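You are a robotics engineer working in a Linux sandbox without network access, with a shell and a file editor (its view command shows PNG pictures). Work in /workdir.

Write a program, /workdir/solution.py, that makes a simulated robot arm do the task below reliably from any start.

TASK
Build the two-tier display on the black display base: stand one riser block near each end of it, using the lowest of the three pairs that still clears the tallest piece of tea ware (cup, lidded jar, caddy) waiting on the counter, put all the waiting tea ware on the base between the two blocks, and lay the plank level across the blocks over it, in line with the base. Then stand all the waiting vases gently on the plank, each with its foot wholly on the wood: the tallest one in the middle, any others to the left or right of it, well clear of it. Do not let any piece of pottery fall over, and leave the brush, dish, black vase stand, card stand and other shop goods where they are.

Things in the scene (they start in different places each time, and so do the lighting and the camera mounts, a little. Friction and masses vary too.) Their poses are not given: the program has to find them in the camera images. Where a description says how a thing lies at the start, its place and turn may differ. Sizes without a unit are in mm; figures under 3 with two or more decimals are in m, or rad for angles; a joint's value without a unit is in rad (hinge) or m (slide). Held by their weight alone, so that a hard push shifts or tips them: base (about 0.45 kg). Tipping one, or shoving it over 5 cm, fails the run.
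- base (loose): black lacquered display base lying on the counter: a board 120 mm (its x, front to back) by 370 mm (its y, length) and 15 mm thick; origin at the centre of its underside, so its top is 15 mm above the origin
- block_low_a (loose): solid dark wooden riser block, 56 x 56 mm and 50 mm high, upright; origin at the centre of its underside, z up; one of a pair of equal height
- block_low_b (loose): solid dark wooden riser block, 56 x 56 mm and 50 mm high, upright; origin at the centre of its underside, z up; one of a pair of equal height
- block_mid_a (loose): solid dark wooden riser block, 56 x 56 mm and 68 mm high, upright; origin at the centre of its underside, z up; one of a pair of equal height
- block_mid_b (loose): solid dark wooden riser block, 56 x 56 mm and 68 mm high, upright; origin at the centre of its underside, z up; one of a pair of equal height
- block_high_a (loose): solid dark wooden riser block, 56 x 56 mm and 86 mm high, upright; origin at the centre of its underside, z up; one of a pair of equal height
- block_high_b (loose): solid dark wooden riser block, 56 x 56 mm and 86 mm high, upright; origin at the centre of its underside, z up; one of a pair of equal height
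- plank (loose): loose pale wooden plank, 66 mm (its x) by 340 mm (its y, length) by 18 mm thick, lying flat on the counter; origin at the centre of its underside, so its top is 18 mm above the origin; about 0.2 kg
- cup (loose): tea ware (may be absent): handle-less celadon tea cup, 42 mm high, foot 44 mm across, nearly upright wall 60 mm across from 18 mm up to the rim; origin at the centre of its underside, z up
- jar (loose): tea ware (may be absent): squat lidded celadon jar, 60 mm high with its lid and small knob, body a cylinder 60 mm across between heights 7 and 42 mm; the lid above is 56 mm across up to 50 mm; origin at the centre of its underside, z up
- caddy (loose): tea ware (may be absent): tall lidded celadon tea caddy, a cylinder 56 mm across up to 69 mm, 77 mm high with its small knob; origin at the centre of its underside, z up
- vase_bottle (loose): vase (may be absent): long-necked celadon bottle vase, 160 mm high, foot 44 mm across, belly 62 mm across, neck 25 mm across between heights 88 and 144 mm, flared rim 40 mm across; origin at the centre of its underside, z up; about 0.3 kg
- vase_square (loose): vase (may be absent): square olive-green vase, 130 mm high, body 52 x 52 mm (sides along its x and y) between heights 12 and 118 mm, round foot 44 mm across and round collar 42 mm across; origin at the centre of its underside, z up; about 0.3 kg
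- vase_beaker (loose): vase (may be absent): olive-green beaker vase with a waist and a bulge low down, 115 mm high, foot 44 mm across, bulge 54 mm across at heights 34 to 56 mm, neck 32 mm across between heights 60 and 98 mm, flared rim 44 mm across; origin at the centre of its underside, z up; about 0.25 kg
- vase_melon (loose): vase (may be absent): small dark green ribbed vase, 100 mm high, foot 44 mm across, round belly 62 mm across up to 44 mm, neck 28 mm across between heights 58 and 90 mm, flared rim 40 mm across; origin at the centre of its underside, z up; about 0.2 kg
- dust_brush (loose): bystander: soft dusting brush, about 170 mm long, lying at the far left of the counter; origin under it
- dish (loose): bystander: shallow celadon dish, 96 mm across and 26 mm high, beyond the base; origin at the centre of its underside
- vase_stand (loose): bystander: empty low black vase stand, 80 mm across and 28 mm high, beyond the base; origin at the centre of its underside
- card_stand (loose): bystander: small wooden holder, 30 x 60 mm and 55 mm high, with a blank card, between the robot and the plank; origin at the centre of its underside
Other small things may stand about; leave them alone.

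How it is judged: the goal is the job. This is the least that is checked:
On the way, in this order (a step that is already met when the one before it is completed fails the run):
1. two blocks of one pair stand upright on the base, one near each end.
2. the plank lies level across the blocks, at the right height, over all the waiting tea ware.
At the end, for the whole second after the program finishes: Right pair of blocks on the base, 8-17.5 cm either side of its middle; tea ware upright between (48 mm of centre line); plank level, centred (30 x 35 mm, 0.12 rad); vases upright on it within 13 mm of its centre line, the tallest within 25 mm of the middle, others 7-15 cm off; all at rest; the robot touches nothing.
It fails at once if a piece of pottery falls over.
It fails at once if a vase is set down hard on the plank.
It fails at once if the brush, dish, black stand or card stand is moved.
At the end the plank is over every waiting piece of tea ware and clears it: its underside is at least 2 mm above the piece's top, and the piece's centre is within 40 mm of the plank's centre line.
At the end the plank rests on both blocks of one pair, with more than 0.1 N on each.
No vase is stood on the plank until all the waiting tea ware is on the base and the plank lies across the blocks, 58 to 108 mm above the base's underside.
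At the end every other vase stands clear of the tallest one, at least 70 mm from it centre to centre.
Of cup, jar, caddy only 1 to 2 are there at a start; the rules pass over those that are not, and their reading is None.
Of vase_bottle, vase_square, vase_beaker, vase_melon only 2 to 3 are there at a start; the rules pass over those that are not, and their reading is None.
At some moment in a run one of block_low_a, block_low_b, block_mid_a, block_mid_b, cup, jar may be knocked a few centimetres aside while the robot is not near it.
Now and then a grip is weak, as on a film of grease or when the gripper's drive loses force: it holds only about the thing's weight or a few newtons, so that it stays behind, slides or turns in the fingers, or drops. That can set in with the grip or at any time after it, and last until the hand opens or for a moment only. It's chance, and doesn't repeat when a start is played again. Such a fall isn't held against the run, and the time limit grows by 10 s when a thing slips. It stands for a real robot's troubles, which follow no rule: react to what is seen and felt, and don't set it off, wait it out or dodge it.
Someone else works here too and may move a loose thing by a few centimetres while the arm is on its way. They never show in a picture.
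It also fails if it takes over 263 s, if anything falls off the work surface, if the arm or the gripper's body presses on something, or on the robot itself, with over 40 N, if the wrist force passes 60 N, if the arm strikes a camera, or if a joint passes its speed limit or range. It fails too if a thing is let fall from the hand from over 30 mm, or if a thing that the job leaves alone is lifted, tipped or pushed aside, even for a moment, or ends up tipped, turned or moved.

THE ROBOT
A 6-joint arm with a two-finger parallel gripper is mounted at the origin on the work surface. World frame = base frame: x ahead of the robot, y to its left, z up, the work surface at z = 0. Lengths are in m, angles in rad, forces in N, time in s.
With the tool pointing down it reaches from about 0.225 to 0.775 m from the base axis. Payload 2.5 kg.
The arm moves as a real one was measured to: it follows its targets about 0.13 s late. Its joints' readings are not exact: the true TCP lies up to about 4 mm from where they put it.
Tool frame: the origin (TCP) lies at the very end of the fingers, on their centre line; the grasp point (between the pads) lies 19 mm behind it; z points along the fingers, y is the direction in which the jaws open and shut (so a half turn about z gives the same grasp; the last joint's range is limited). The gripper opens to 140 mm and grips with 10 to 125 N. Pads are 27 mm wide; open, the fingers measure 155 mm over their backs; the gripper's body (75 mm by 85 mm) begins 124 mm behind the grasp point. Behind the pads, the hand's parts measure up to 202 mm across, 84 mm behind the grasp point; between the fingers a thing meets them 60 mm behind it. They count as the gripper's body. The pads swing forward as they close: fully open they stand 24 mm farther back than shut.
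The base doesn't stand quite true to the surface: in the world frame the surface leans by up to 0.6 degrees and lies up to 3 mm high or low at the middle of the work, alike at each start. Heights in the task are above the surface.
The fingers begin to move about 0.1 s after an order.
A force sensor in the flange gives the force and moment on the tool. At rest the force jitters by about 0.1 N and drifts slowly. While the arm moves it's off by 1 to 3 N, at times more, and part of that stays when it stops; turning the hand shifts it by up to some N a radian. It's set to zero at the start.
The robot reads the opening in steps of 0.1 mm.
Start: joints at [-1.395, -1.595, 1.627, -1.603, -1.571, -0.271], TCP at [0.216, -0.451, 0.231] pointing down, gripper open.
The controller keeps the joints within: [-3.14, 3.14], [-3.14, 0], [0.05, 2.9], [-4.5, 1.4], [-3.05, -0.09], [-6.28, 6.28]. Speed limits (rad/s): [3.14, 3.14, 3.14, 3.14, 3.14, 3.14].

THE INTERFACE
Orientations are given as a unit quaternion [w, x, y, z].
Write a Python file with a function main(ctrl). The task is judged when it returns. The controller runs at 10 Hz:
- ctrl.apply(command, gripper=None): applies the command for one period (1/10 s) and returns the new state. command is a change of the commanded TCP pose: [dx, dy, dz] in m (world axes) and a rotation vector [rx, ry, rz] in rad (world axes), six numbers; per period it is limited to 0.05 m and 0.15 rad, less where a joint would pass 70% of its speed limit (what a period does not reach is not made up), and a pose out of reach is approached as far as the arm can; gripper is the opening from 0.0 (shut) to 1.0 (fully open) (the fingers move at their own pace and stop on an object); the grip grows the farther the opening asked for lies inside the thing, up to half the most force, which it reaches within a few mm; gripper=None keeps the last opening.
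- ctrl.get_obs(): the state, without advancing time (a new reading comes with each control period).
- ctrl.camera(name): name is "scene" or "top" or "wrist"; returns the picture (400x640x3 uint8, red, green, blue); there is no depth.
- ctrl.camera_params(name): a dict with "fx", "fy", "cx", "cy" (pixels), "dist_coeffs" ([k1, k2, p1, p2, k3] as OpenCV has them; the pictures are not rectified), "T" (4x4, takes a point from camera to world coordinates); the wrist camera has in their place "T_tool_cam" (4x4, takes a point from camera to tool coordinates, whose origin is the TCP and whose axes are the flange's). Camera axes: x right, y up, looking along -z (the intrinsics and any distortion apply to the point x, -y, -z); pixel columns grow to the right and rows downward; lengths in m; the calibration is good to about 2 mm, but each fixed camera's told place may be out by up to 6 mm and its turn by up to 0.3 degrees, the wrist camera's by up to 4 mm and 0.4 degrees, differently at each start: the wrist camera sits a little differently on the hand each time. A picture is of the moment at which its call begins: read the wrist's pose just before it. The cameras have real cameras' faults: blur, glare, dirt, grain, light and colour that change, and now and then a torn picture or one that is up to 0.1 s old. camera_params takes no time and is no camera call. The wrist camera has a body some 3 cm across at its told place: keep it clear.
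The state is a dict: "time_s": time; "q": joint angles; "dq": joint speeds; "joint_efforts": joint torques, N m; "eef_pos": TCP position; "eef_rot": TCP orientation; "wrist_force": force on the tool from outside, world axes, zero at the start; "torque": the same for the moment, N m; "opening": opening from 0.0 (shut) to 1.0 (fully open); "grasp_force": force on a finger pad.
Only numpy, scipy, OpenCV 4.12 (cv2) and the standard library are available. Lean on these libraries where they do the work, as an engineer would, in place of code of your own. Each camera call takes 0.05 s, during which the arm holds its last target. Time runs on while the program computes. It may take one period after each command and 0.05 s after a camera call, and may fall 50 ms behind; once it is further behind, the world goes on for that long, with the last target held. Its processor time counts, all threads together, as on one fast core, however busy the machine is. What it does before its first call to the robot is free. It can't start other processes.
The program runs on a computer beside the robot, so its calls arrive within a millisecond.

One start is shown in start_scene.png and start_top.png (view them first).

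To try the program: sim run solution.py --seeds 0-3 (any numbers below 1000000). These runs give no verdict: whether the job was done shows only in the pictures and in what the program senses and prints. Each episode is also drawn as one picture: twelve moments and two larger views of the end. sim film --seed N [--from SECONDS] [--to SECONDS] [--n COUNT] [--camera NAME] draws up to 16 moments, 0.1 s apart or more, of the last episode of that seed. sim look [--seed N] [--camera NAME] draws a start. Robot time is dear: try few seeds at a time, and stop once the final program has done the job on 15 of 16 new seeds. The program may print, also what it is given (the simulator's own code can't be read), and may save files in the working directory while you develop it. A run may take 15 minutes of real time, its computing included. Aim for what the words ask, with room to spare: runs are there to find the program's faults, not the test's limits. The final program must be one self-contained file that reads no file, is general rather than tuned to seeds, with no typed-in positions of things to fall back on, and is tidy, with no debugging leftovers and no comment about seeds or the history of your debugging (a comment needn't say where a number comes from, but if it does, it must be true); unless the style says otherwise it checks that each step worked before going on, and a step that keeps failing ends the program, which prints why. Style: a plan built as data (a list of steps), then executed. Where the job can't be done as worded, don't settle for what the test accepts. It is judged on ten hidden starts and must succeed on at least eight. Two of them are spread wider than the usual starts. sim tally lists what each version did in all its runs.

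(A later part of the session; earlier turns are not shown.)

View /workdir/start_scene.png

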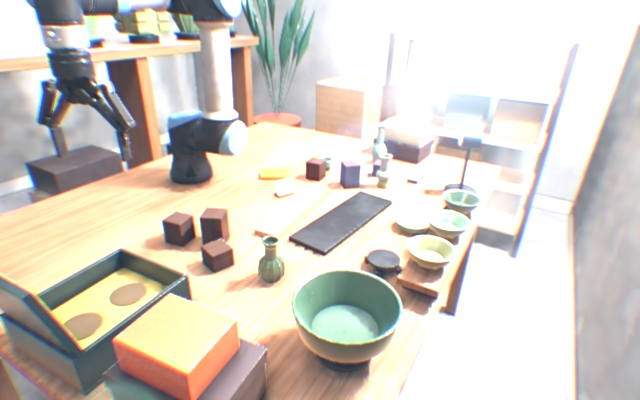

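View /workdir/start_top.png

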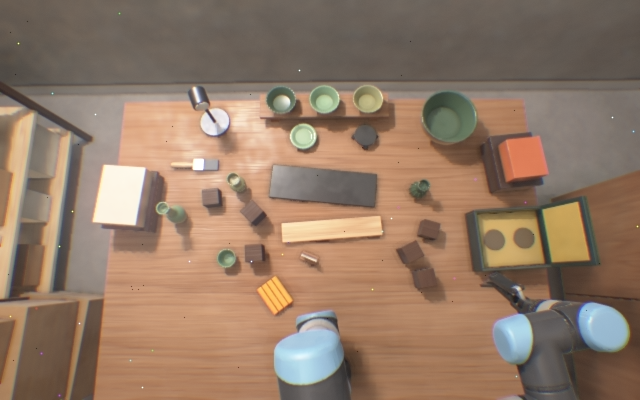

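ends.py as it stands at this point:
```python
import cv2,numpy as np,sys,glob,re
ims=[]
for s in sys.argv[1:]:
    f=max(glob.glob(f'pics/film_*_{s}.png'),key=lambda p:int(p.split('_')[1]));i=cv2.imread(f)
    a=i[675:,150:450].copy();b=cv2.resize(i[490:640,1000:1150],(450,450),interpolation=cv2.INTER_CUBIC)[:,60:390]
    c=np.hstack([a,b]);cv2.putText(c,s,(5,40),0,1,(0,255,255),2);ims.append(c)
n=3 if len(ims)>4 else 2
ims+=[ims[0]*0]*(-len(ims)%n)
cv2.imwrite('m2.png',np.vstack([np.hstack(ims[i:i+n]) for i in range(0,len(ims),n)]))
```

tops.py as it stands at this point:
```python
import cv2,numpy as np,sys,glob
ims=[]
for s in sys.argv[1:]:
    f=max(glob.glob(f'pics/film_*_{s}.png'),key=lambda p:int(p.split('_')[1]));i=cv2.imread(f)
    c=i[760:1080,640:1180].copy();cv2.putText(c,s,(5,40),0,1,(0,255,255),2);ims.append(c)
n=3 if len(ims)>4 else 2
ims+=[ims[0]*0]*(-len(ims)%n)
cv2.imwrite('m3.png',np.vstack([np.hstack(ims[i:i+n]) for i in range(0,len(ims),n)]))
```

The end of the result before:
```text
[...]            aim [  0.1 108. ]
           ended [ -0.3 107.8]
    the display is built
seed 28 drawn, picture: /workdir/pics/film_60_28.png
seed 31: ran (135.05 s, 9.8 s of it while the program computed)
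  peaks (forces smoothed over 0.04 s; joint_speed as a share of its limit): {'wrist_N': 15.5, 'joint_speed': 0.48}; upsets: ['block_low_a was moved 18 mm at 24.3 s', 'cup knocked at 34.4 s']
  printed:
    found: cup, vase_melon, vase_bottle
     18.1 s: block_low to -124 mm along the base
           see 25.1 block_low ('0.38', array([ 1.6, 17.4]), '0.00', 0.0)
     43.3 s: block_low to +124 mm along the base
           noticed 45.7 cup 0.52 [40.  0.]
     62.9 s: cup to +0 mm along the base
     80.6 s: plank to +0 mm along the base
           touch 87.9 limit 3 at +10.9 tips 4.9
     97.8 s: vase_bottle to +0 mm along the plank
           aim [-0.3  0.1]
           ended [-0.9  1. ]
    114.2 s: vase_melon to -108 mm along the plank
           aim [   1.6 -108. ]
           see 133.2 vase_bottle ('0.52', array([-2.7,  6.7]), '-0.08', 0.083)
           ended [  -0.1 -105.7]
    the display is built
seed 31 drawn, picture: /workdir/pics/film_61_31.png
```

```bash
cd /workdir && python3 ends.py 28 31 29 30; python3 - <<'EOF'
import pickle,cv2,numpy as np
r=pickle.load(open('data/s128.pkl','rb'));v=[]
for t in (42.6,61.2,65.2,104.2,83.9,126):
    o,i=min(r['views'],key=lambda x:abs(x[0]['time_s']-t+.15));i=i[...,::-1].copy();cv2.putText(i,'%.1f'%o['time_s'],(5,15),0,.5,(0,255,255),1);v.append(i)
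cv2.imwrite('m1.png',np.vstack([np.hstack(v[:3]),np.hstack(v[3:])]))
EOF
```

View /workdir/m1.png

View /workdir/m2.png

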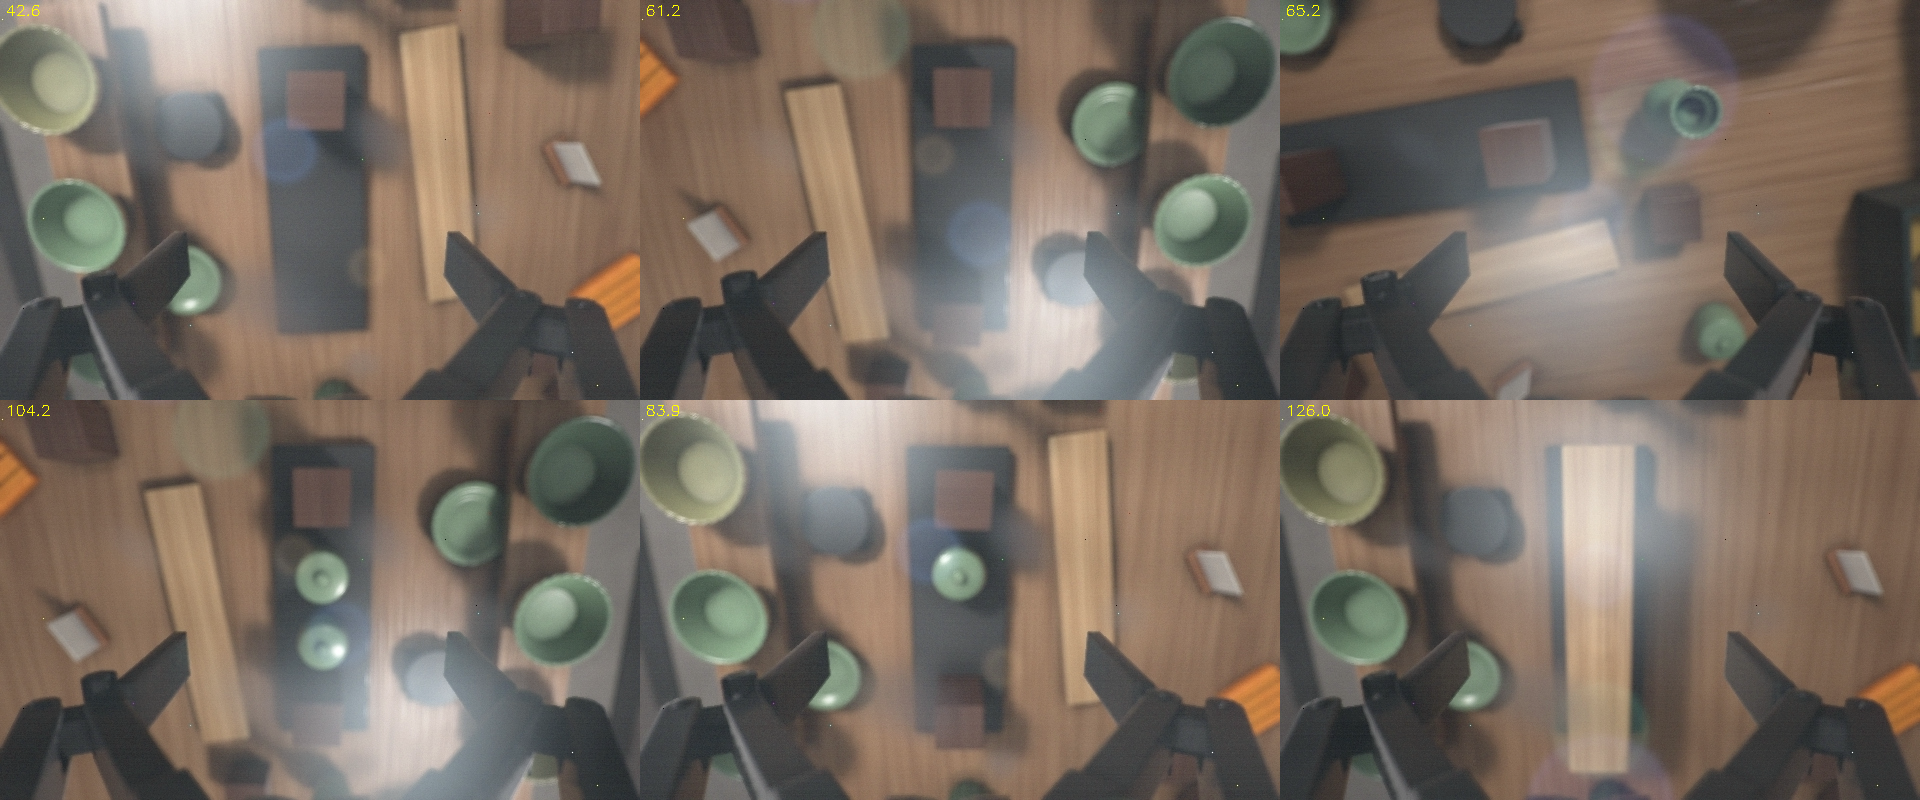

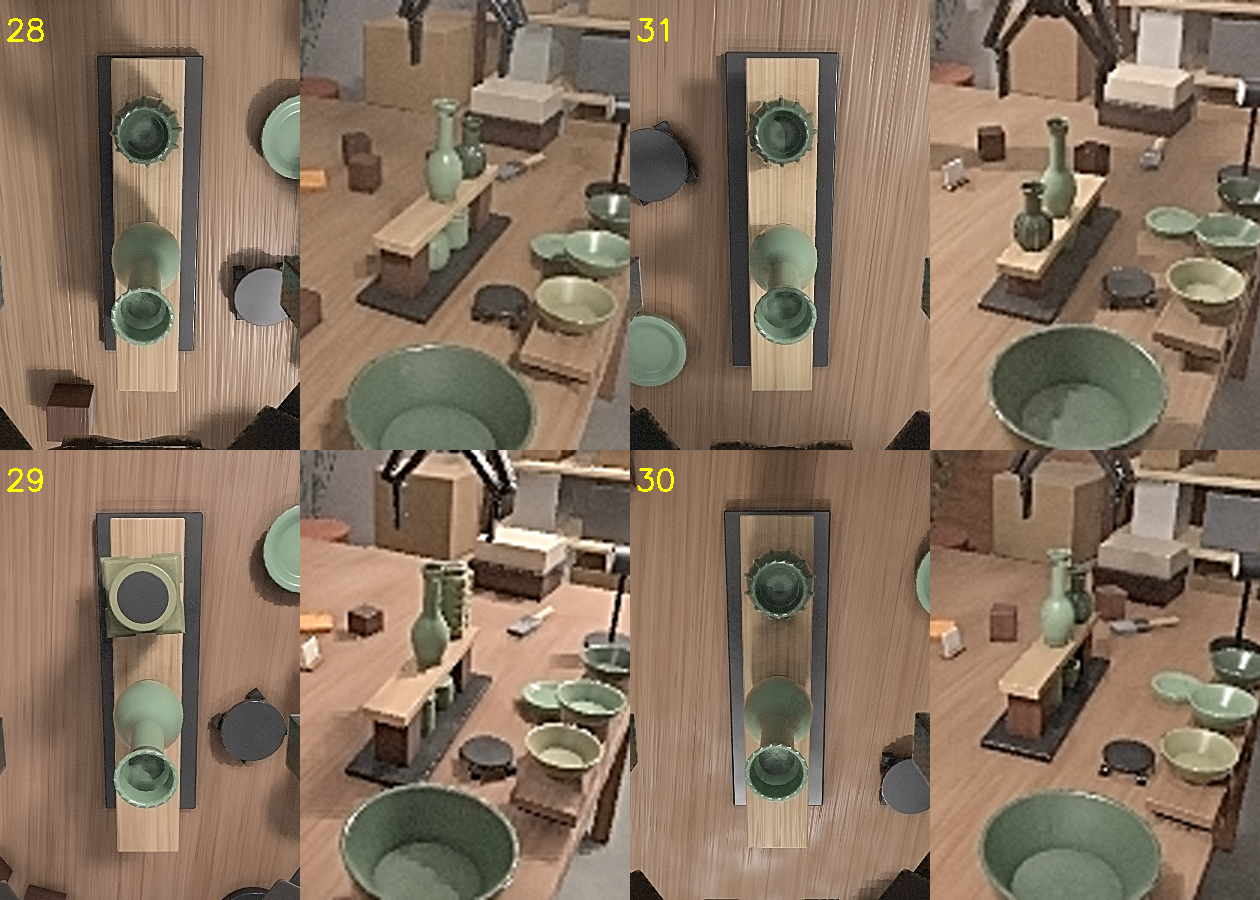

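```bash
cd /workdir && cp solution.py v17.py && sim run solution.py --seeds 32-35 | tee v17_a.txt
```

```text
seed 32: ran (158.97 s, 10.47 s of it while the program computed)
  peaks (forces smoothed over 0.04 s; joint_speed as a share of its limit): {'wrist_N': 20.06, 'joint_speed': 0.5}; upsets: ['cup knocked at 22.3 s']
  printed:
    found: cup, vase_beaker, jar, vase_bottle
     17.9 s: block_mid to -124 mm along the base
     42.6 s: block_mid to +124 mm along the base
     62.4 s: jar to -42 mm along the base
     82.1 s: cup to +42 mm along the base
    101.7 s: plank to +0 mm along the base
    118.8 s: vase_bottle to +0 mm along the plank
    137.5 s: vase_beaker to -108 mm along the plank
    the display is built
seed 33: ran (155.95 s, 10.2 s of it while the program computed)
  peaks (forces smoothed over 0.04 s; joint_speed as a share of its limit): {'wrist_N': 20.49, 'joint_speed': 0.49}; upsets: ['block_low_a was moved 18 mm at 36.3 s', 'block_low_a knocked at 55.1 s']
  printed:
    found: jar, cup, vase_square, vase_beaker
     18.1 s: block_mid to -124 mm along the base
     43.1 s: block_mid to +124 mm along the base
     63.1 s: jar to -42 mm along the base
     82.8 s: cup to +42 mm along the base
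    101.7 s: plank to +0 mm along the base
    118.7 s: vase_square to +0 mm along the plank
    137.8 s: vase_beaker to +108 mm along the plank
    the display is built
seed 34: ran (138.9 s, 9.5 s of it while the program computed)
  peaks (forces smoothed over 0.04 s; joint_speed as a share of its limit): {'wrist_N': 18.9, 'joint_speed': 0.52}
  printed:
    found: vase_beaker, jar, vase_melon
     26.5 s: block_mid to -124 mm along the base
     45.3 s: block_mid to +124 mm along the base
     64.0 s: jar to +0 mm along the base
     82.5 s: plank to +0 mm along the base
    103.4 s: vase_beaker to +0 mm along the plank
    119.2 s: vase_melon to +108 mm along the plank
    the display is built
seed 35: ran (136.73 s, 9.63 s of it while the program computed)
  peaks (forces smoothed over 0.04 s; joint_speed as a share of its limit): {'wrist_N': 16.92, 'joint_speed': 0.54}; upsets: ['block_low_a was moved 22 mm at 1.5 s']
  printed:
    found: vase_beaker, caddy, vase_melon
     18.9 s: block_high to -124 mm along the base
     43.6 s: block_high to +124 mm along the base
     62.5 s: caddy to +0 mm along the base
     80.9 s: plank to +0 mm along the base
     98.9 s: vase_beaker to +0 mm along the plank
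    116.2 s: vase_melon to -108 mm along the plank
    the display is built
seed 32 drawn, picture: /workdir/pics/film_65_32.png
seed 33 drawn, picture: /workdir/pics/film_65_33.png
seed 34 drawn, picture: /workdir/pics/film_65_34.png
seed 35 drawn, picture: /workdir/pics/film_65_35.png
4 run
```

```bash
cd /workdir && sim run solution.py --seeds 36-39 | tee v17_b.txt; python3 ends.py 32 33 34 35 36 37 38 39; python3 tops.py 32 33 34 35 36 37 38 39
```

View /workdir/m2.png

View /workdir/m3.png

```text
seed 36: ran (155.97 s, 10.62 s of it while the program computed)
  peaks (forces smoothed over 0.04 s; joint_speed as a share of its limit): {'wrist_N': 14.2, 'joint_speed': 0.52}; upsets: ['block_mid_a knocked at 53.7 s']
  printed:
    found: caddy, vase_bottle, jar, vase_melon
     17.9 s: block_high to -124 mm along the base
     42.7 s: block_high to +124 mm along the base
     60.2 s: caddy to -42 mm along the base
     80.6 s: jar to +42 mm along the base
    100.0 s: plank to +0 mm along the base
    117.4 s: vase_bottle to +0 mm along the plank
    134.7 s: vase_melon to +108 mm along the plank
    the display is built
seed 37: ran (134.7 s, 9.3 s of it while the program computed)
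  peaks (forces smoothed over 0.04 s; joint_speed as a share of its limit): {'wrist_N': 20.05, 'joint_speed': 0.53}
  printed:
    found: jar, vase_square, vase_melon
     17.9 s: block_mid to -124 mm along the base
     42.7 s: block_mid to +124 mm along the base
     61.8 s: jar to +0 mm along the base
     78.5 s: plank to +0 mm along the base
     95.4 s: vase_square to +0 mm along the plank
    113.5 s: vase_melon to -108 mm along the plank
    the display is built
seed 38: ran (161.35 s, 10.5 s of it while the program computed)
  peaks (forces smoothed over 0.04 s; joint_speed as a share of its limit): {'wrist_N': 13.76, 'joint_speed': 0.49}; upsets: ['block_low_a was moved 34 mm at 12.9 s']
  printed:
    found: vase_square, cup, vase_melon, vase_beaker
     18.9 s: block_low to -124 mm along the base
     44.8 s: block_low to +124 mm along the base
     64.2 s: cup to +0 mm along the base
     81.8 s: plank to +0 mm along the base
     99.1 s: vase_square to +0 mm along the plank
    118.9 s: vase_beaker to -108 mm along the plank
    139.1 s: vase_melon to +108 mm along the plank
    the display is built
seed 39: ran (157.94 s, 9.99 s of it while the program computed)
  peaks (forces smoothed over 0.04 s; joint_speed as a share of its limit): {'wrist_N': 14.31, 'joint_speed': 0.53}
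  printed:
    found: caddy, jar, vase_square, vase_beaker
     17.9 s: block_high to -124 mm along the base
     42.0 s: block_high to +124 mm along the base
     62.4 s: caddy to -42 mm along the base
     82.9 s: jar to +42 mm along the base
    102.8 s: plank to +0 mm along the base
    120.0 s: vase_square to +0 mm along the plank
    138.1 s: vase_beaker to +108 mm along the plank
    the display is built
seed 36 drawn, picture: /workdir/pics/film_69_36.png
seed 37 drawn, picture: /workdir/pics/film_69_37.png
seed 38 drawn, picture: /workdir/pics/film_69_38.png
seed 39 drawn, picture: /workdir/pics/film_69_39.png
4 run
```

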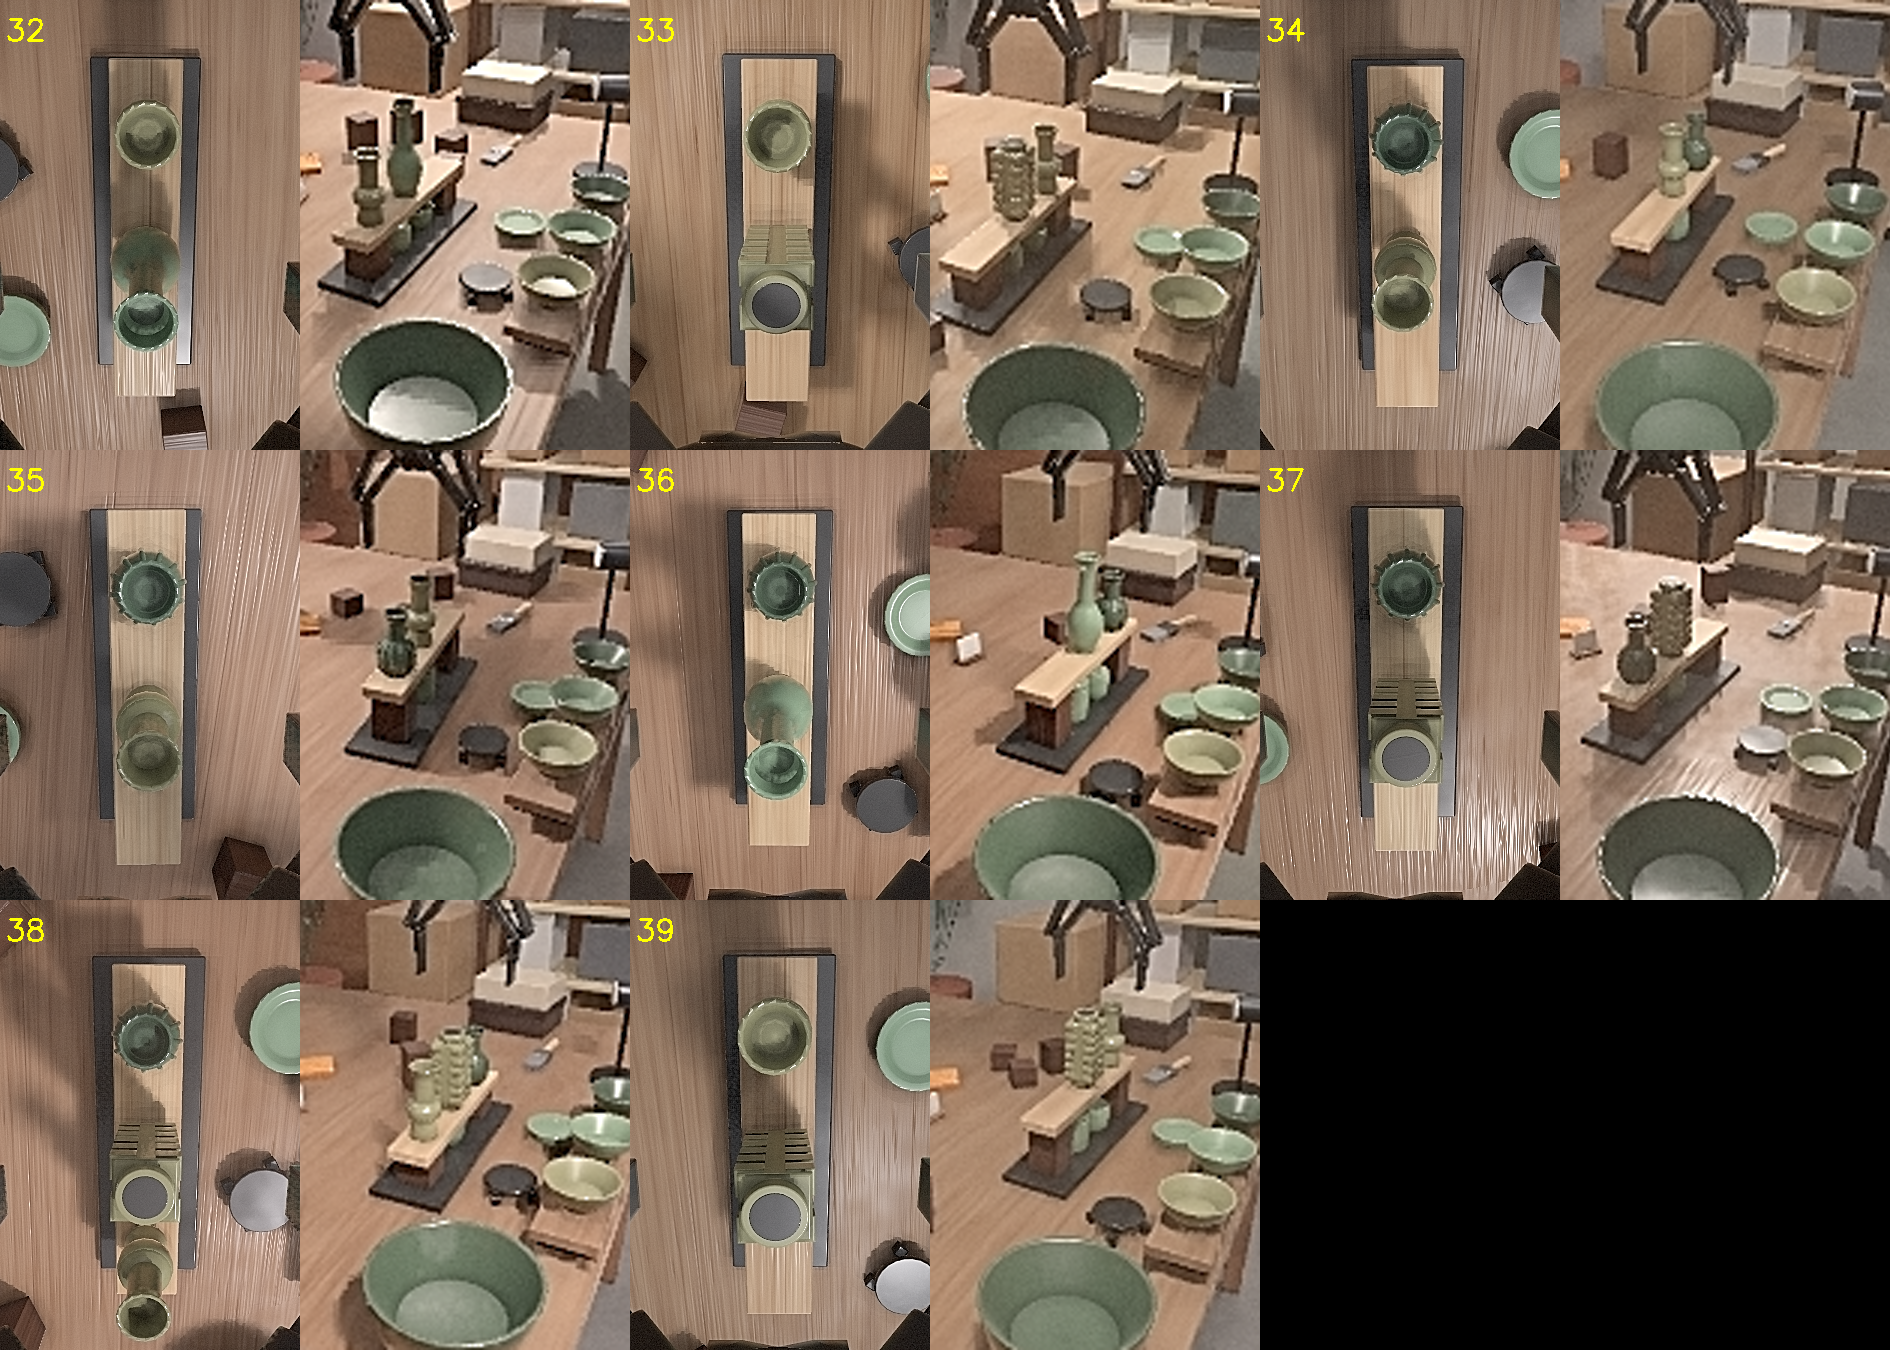

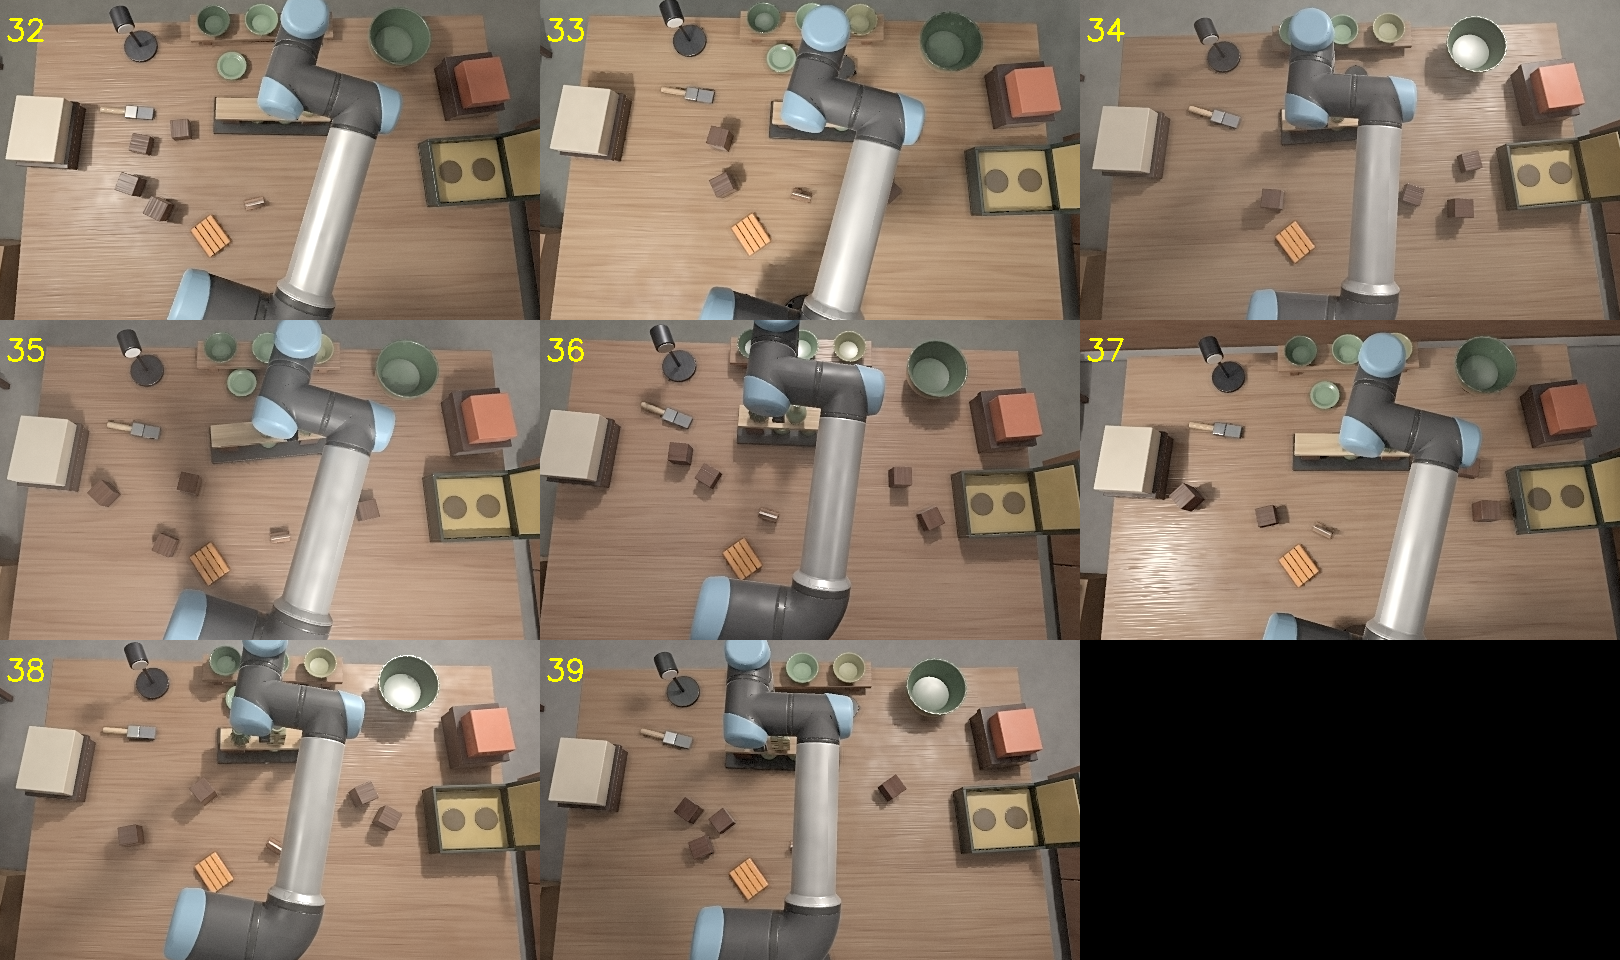

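```bash
cd /workdir && sim run solution.py --seeds 40-43 | tee v17_c.txt
```

```text
seed 40: ran (133.87 s, 9.78 s of it while the program computed)
  peaks (forces smoothed over 0.04 s; joint_speed as a share of its limit): {'wrist_N': 11.25, 'joint_speed': 0.49}; upsets: ['block_mid_a knocked at 18.2 s']
  printed:
    found: caddy, vase_melon, vase_beaker
     18.1 s: block_high to -124 mm along the base
     43.7 s: block_high to +124 mm along the base
     62.7 s: caddy to +0 mm along the base
     80.5 s: plank to +0 mm along the base
     97.1 s: vase_beaker to +0 mm along the plank
    116.0 s: vase_melon to +108 mm along the plank
    the display is built
seed 41: ran (152.7 s, 9.95 s of it while the program computed)
  peaks (forces smoothed over 0.04 s; joint_speed as a share of its limit): {'wrist_N': 19.94, 'joint_speed': 0.6}; upsets: ['block_low_a was moved 15 mm at 10.0 s']
  printed:
    found: caddy, jar, vase_square, vase_melon
     18.1 s: block_high to -124 mm along the base
     41.9 s: block_high to +124 mm along the base
     61.3 s: jar to -42 mm along the base
     81.5 s: caddy to +42 mm along the base
    100.5 s: plank to +0 mm along the base
    117.7 s: vase_square to +0 mm along the plank
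    134.8 s: vase_melon to +108 mm along the plank
    the display is built
seed 42: ran (132.35 s, 9.55 s of it while the program computed)
  peaks (forces smoothed over 0.04 s; joint_speed as a share of its limit): {'wrist_N': 15.04, 'joint_speed': 0.48}; upsets: ['block_low_b knocked at 32.1 s']
  printed:
    found: caddy, vase_square, vase_melon
     17.9 s: block_high to -124 mm along the base
     41.2 s: block_high to +124 mm along the base
     60.8 s: caddy to +0 mm along the base
     78.9 s: plank to +0 mm along the base
     96.0 s: vase_square to +0 mm along the plank
    114.1 s: vase_melon to +108 mm along the plank
    the display is built
seed 43: ran (175.19 s, 14.49 s of it while the program computed)
  peaks (forces smoothed over 0.04 s; joint_speed as a share of its limit): {'wrist_N': 17.66, 'joint_speed': 0.5}; upsets: ['block_mid_b knocked at 30.8 s']
  printed:
      the things seen do not add up: {'base': 1, 'plank': 1, 'vase_square': 1, 'block_low': 1, 'block_high': 2, 'jar': 1, 'block_mid': 2, 'vase_bottle': 1}
    found: vase_square, jar, vase_bottle
     51.4 s: block_mid to -124 mm along the base
     76.1 s: block_mid to +124 mm along the base
     97.2 s: jar to +0 mm along the base
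    116.5 s: plank to +0 mm along the base
    133.7 s: vase_bottle to +0 mm along the plank
    152.5 s: vase_square to -108 mm along the plank
    the display is built
seed 40 drawn, picture: /workdir/pics/film_73_40.png
seed 41 drawn, picture: /workdir/pics/film_73_41.png
seed 42 drawn, picture: /workdir/pics/film_73_42.png
seed 43 drawn, picture: /workdir/pics/film_73_43.png
4 run
```

```bash
cd /workdir && sim run solution.py --seeds 44-47 | tee v17_d.txt; python3 ends.py 40 41 42 43 44 45 46 47; python3 tops.py 40 41 42 43 44 45 46 47; sim tally | tail -6
```

View /workdir/m2.png

View /workdir/m3.png

```text
seed 44: ran (134.59 s, 9.59 s of it while the program computed)
  peaks (forces smoothed over 0.04 s; joint_speed as a share of its limit): {'wrist_N': 17.7, 'joint_speed': 0.48}; upsets: ['block_mid_b knocked at 39.0 s']
  printed:
    found: cup, vase_square, vase_melon
     18.1 s: block_low to -124 mm along the base
     41.2 s: block_low to +124 mm along the base
     61.5 s: cup to +0 mm along the base
     78.9 s: plank to +0 mm along the base
     96.2 s: vase_square to +0 mm along the plank
    113.6 s: vase_melon to -108 mm along the plank
    the display is built
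seed 45: ran (161.5 s, 10.6 s of it while the program computed)
  peaks (forces smoothed over 0.04 s; joint_speed as a share of its limit): {'wrist_N': 16.03, 'joint_speed': 0.48}; upsets: ['block_low_a knocked at 41.8 s']
  printed:
    found: vase_beaker, vase_square, vase_bottle, cup
     26.8 s: block_low to -124 mm along the base
     44.6 s: block_low to +124 mm along the base
     67.0 s: cup to +0 mm along the base
     84.4 s: plank to +0 mm along the base
    101.8 s: vase_bottle to +0 mm along the plank
    121.2 s: vase_square to -108 mm along the plank
    140.1 s: vase_beaker to +108 mm along the plank
    the display is built
seed 46: ran (155.12 s, 10.87 s of it while the program computed)
  peaks (forces smoothed over 0.04 s; joint_speed as a share of its limit): {'wrist_N': 13.28, 'joint_speed': 0.53}; upsets: ['block_mid_b knocked at 55.8 s']
  printed:
    found: cup, vase_beaker, vase_bottle, vase_melon
     17.9 s: block_low to -124 mm along the base
     42.4 s: block_low to +124 mm along the base
     61.3 s: cup to +0 mm along the base
     78.2 s: plank to +0 mm along the base
     95.2 s: vase_bottle to +0 mm along the plank
    111.9 s: vase_beaker to -108 mm along the plank
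    133.9 s: vase_melon to +108 mm along the plank
    the display is built
seed 47: ran (178.92 s, 11.03 s of it while the program computed)
  peaks (forces smoothed over 0.04 s; joint_speed as a share of its limit): {'wrist_N': 16.52, 'joint_speed': 0.5}; upsets: ['block_low_a knocked at 52.2 s']
  printed:
    found: caddy, jar, vase_square, vase_bottle, vase_melon
     18.1 s: block_high to -124 mm along the base
     41.6 s: block_high to +124 mm along the base
     59.5 s: caddy to -42 mm along the base
     79.0 s: jar to +42 mm along the base
     99.1 s: block_high to -124 mm along the base
    103.2 s: plank to +0 mm along the base
    121.1 s: vase_bottle to +0 mm along the plank
    140.5 s: vase_square to -108 mm along the plank
    157.4 s: vase_melon to +108 mm along the plank
    the display is built
seed 44 drawn, picture: /workdir/pics/film_77_44.png
seed 45 drawn, picture: /workdir/pics/film_77_45.png
seed 46 drawn, picture: /workdir/pics/film_77_46.png
seed 47 drawn, picture: /workdir/pics/film_77_47.png
4 run
version 15, run.py: 2 runs, on seeds 6,9; peak wrist force 16 N, highest fall 0 mm, largest shift of a thing to be left alone 0 mm
version 16, solution.py: 12 runs, on seeds 20-31; peak wrist force 22 N, highest fall 49 mm, largest shift of a thing to be left alone 0 mm
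version 17, run.py: 2 runs, on seeds 25,27; peak wrist force 20 N, highest fall 0 mm, largest shift of a thing to be left alone 0 mm
version 18, run.py: 2 runs, on seeds 28,31; peak wrist force 2 N, highest fall 0 mm, largest shift of a thing to be left alone 0 mm
version 19, run.py: 2 runs, on seeds 28,31; peak wrist force 19 N, highest fall 0 mm, largest shift of a thing to be left alone 0 mm
version 20, solution.py as it stands: 16 runs, on seeds 32-47; peak wrist force 20 N, highest fall 0 mm, largest shift of a thing to be left alone 0 mm
```

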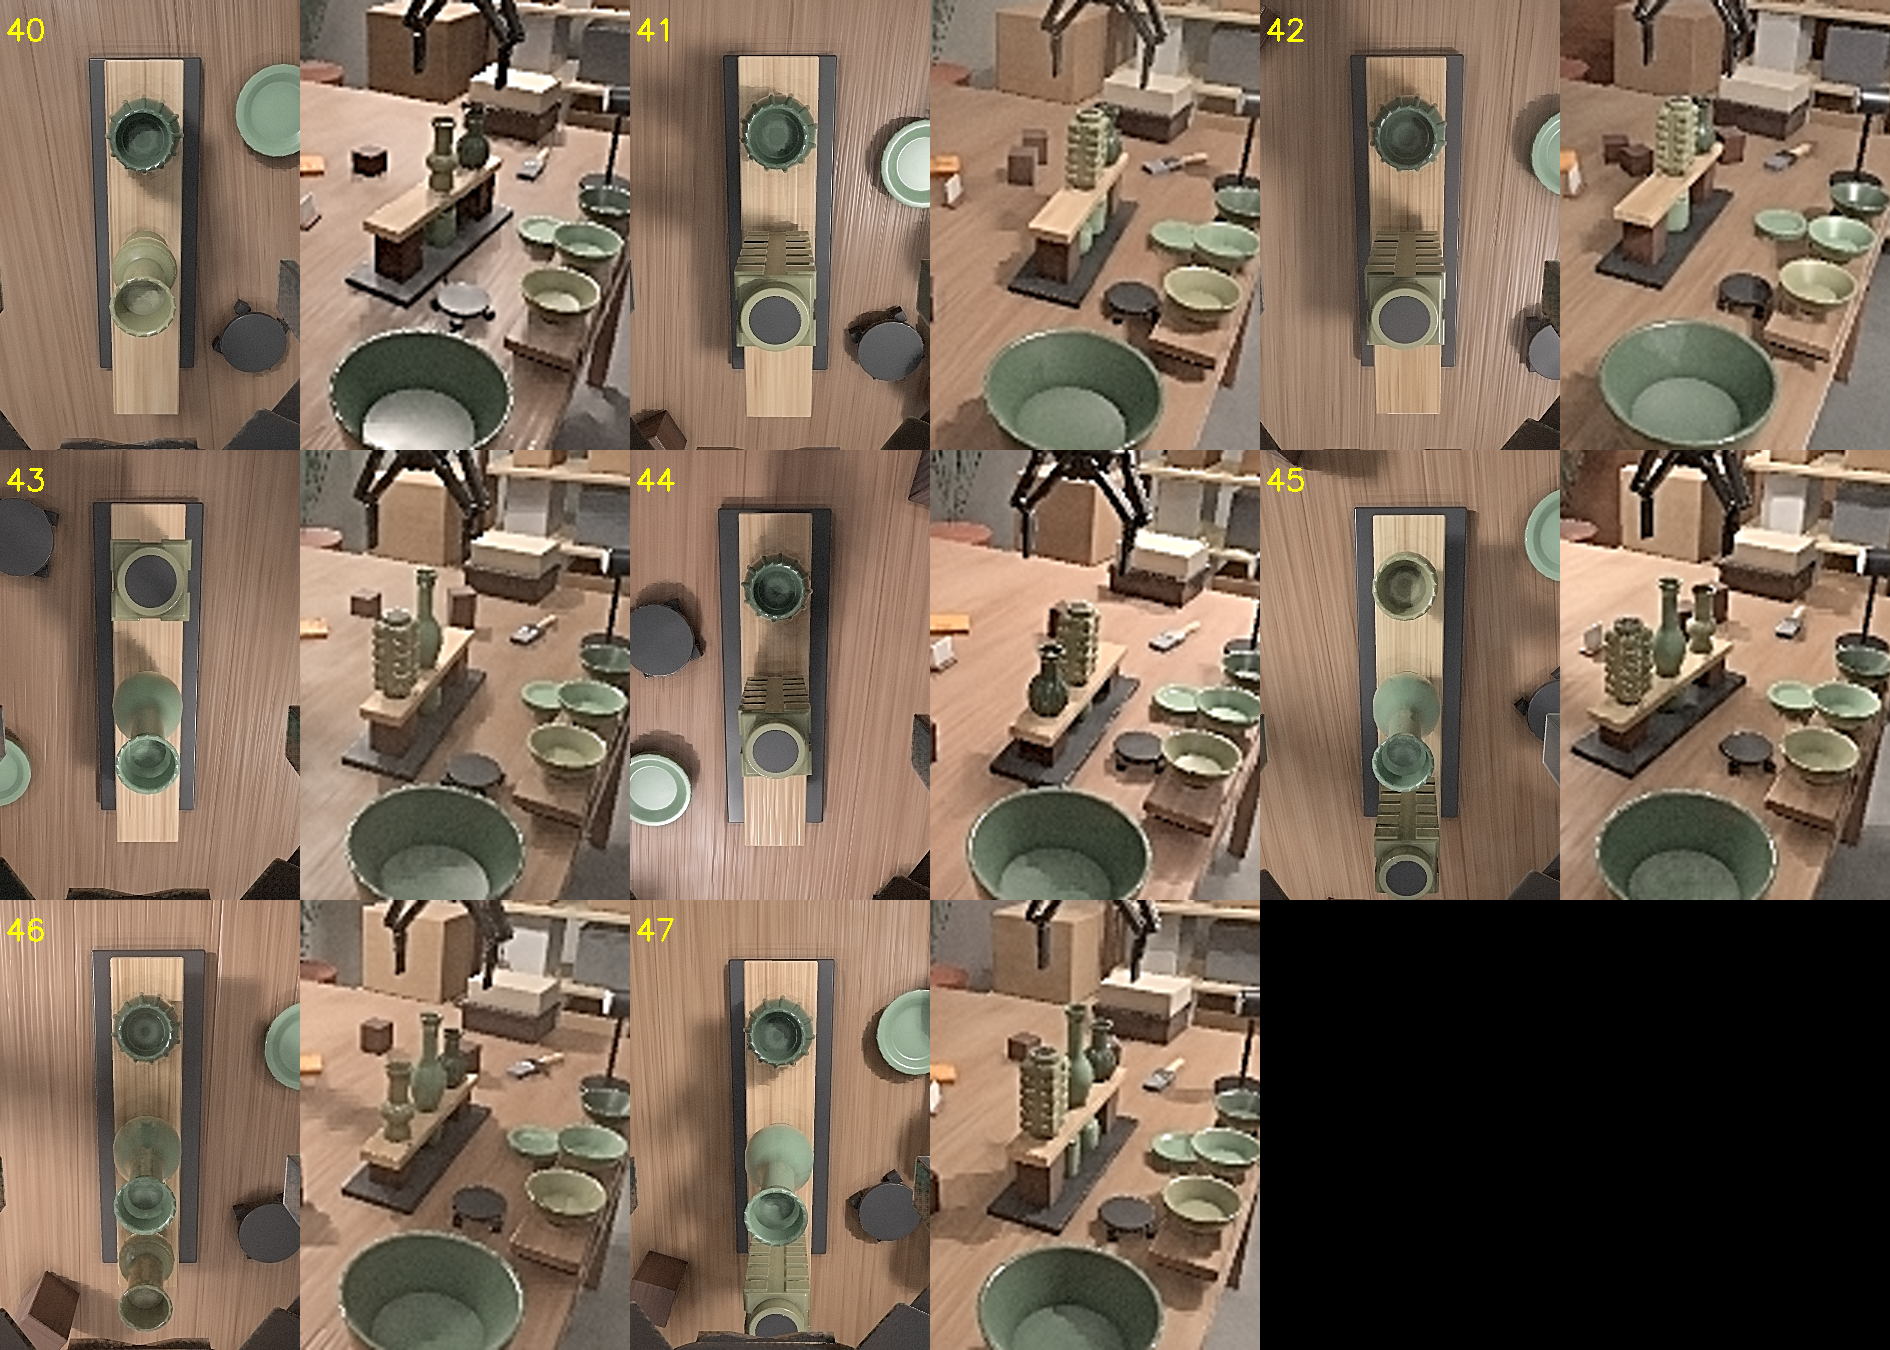

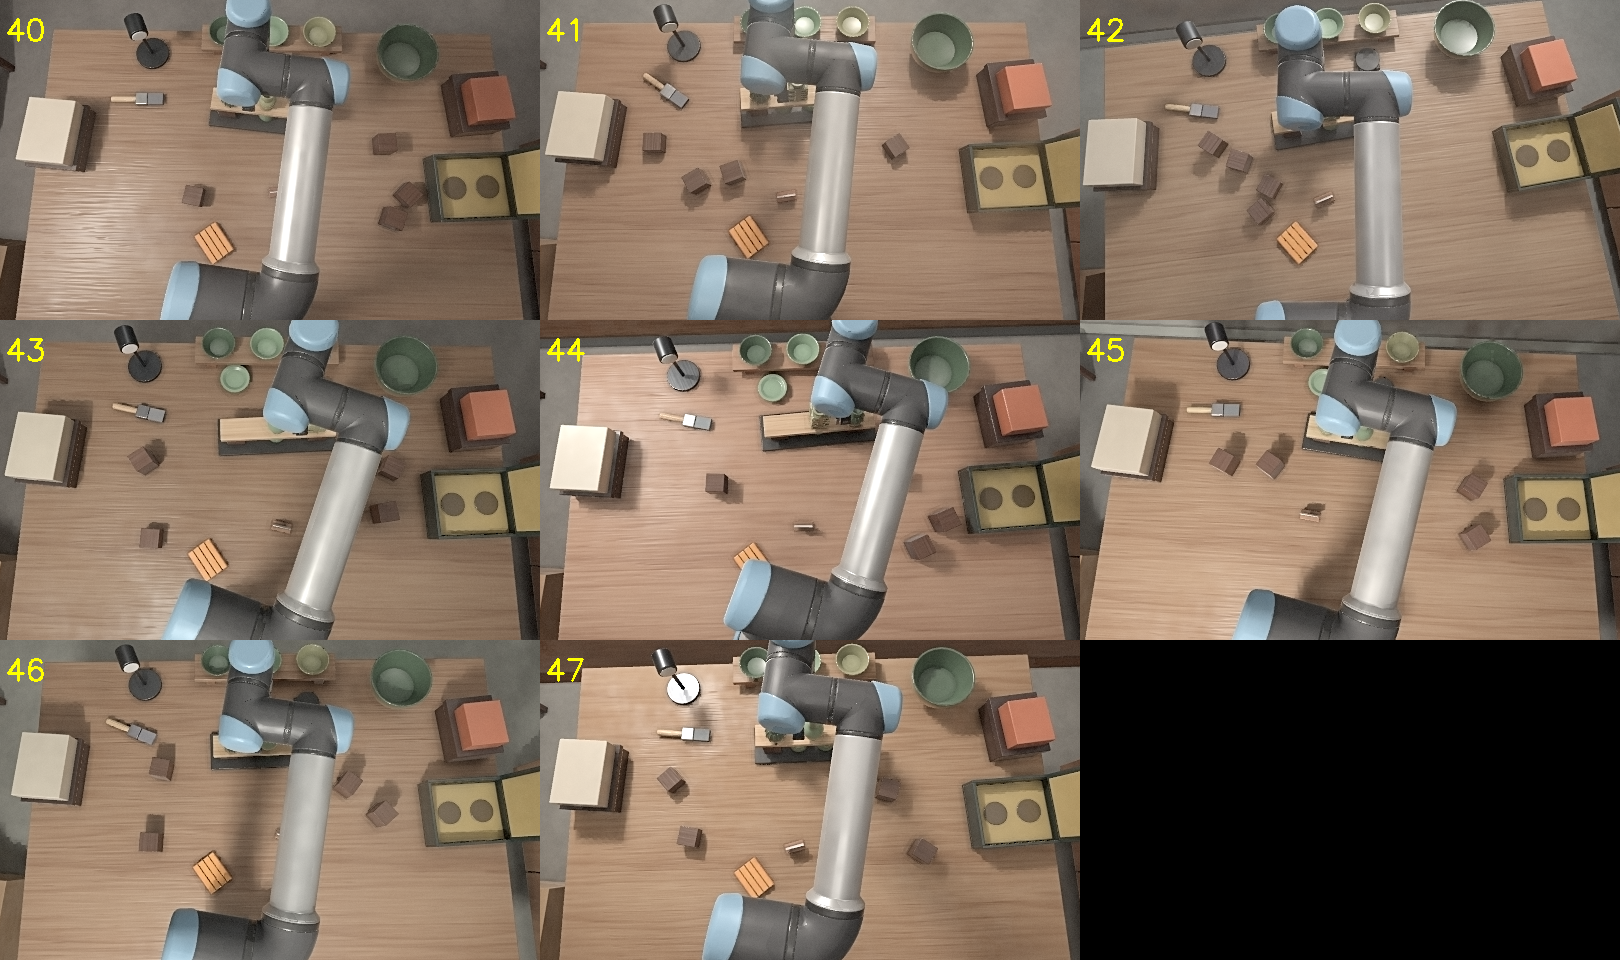

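```bash
cd /workdir && for a in "34 82.4" "37 78.4" "43 116.4" "38 81.7" "44 78.8" "45 84.3" "46 78.1" "32 101.6" "33 101.6"; do set -- $a; sim film --seed $1 --from $2 --to $2 --n 1 --camera wrist; done | tee fl.txt; python3 - <<'EOF'
import cv2,numpy as np,re
ims=[]
for l in open('fl.txt'):
    m=re.search(r'(/workdir\S+_(\d+)\.png)',l)
    if not m: continue
    i=cv2.imread(m[1]);h,w=i.shape[:2]
    if w>=1000: i=i[:225,:300]
    i=cv2.resize(i,(520,390),interpolation=cv2.INTER_CUBIC);cv2.putText(i,m[2],(5,70),0,1.2,(0,255,255),2);ims.append(i)
cv2.imwrite('m1.png',np.vstack([np.hstack(ims[i:i+3]) for i in (0,3,6)]))
EOF
cmp solution.py v17.py && echo same; grep -n -i 'seed\|debug\|open(\|pickle' solution.py; grep -h upsets v17_?.txt | grep -c knocked; grep -h upsets v17_?.txt | grep -c 'was moved'
```

View /workdir/m1.png

```text
picture: /workdir/pics/part_4_34.png
picture: /workdir/pics/part_5_37.png
picture: /workdir/pics/part_6_43.png
picture: /workdir/pics/part_7_38.png
picture: /workdir/pics/part_8_44.png
picture: /workdir/pics/part_9_45.png
picture: /workdir/pics/part_10_46.png
picture: /workdir/pics/part_11_32.png
picture: /workdir/pics/part_12_33.png
same
10
4
```

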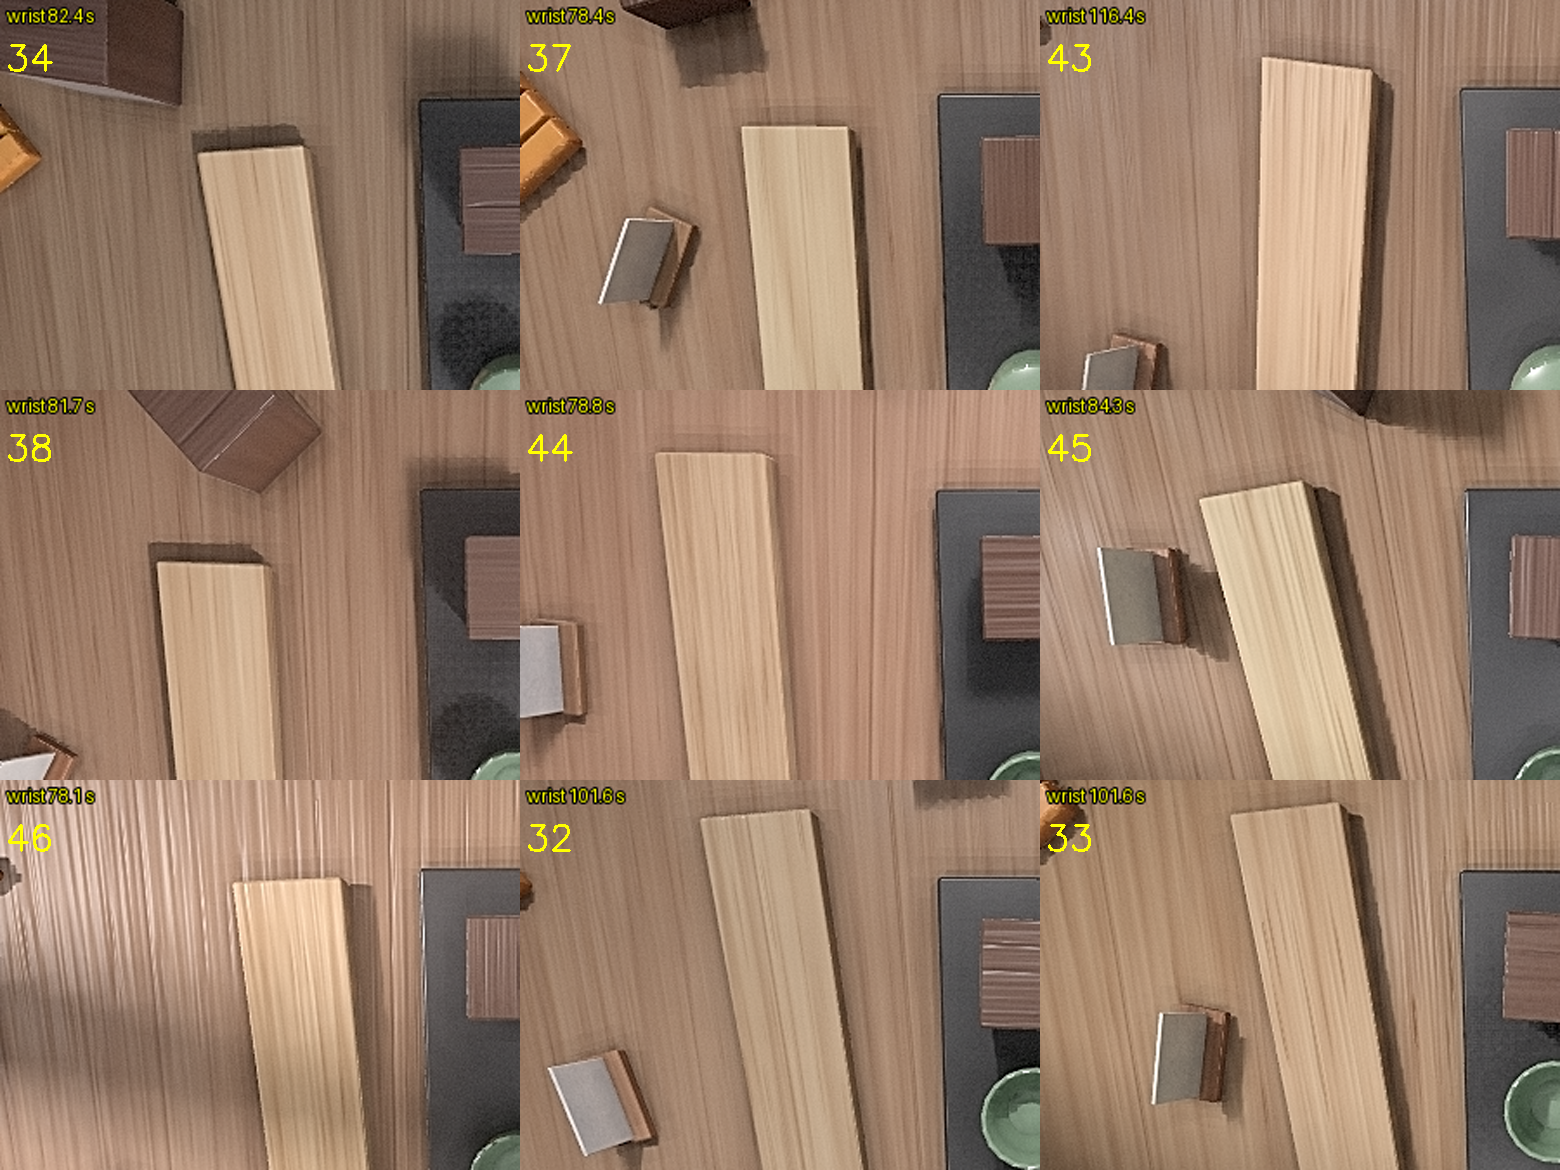

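```bash
cd /workdir && python3 - <<'EOF'
import cv2,numpy as np,re
ims=[]
for l in open('fl.txt'):
    m=re.search(r'(/workdir\S+_(\d+)\.png)',l)
    i=cv2.imread(m[1])[30:420,200:400].copy();cv2.putText(i,m[2],(5,30),0,1,(0,255,255),2);ims.append(i)
cv2.imwrite('m1.png',np.hstack(ims))
EOF
```

View /workdir/m1.png

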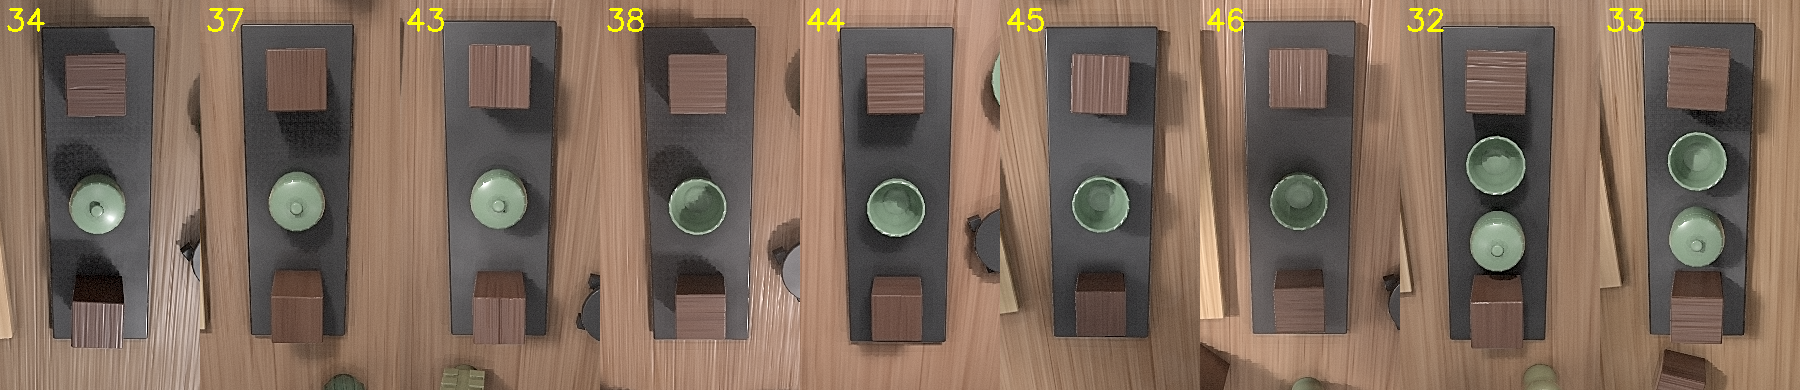

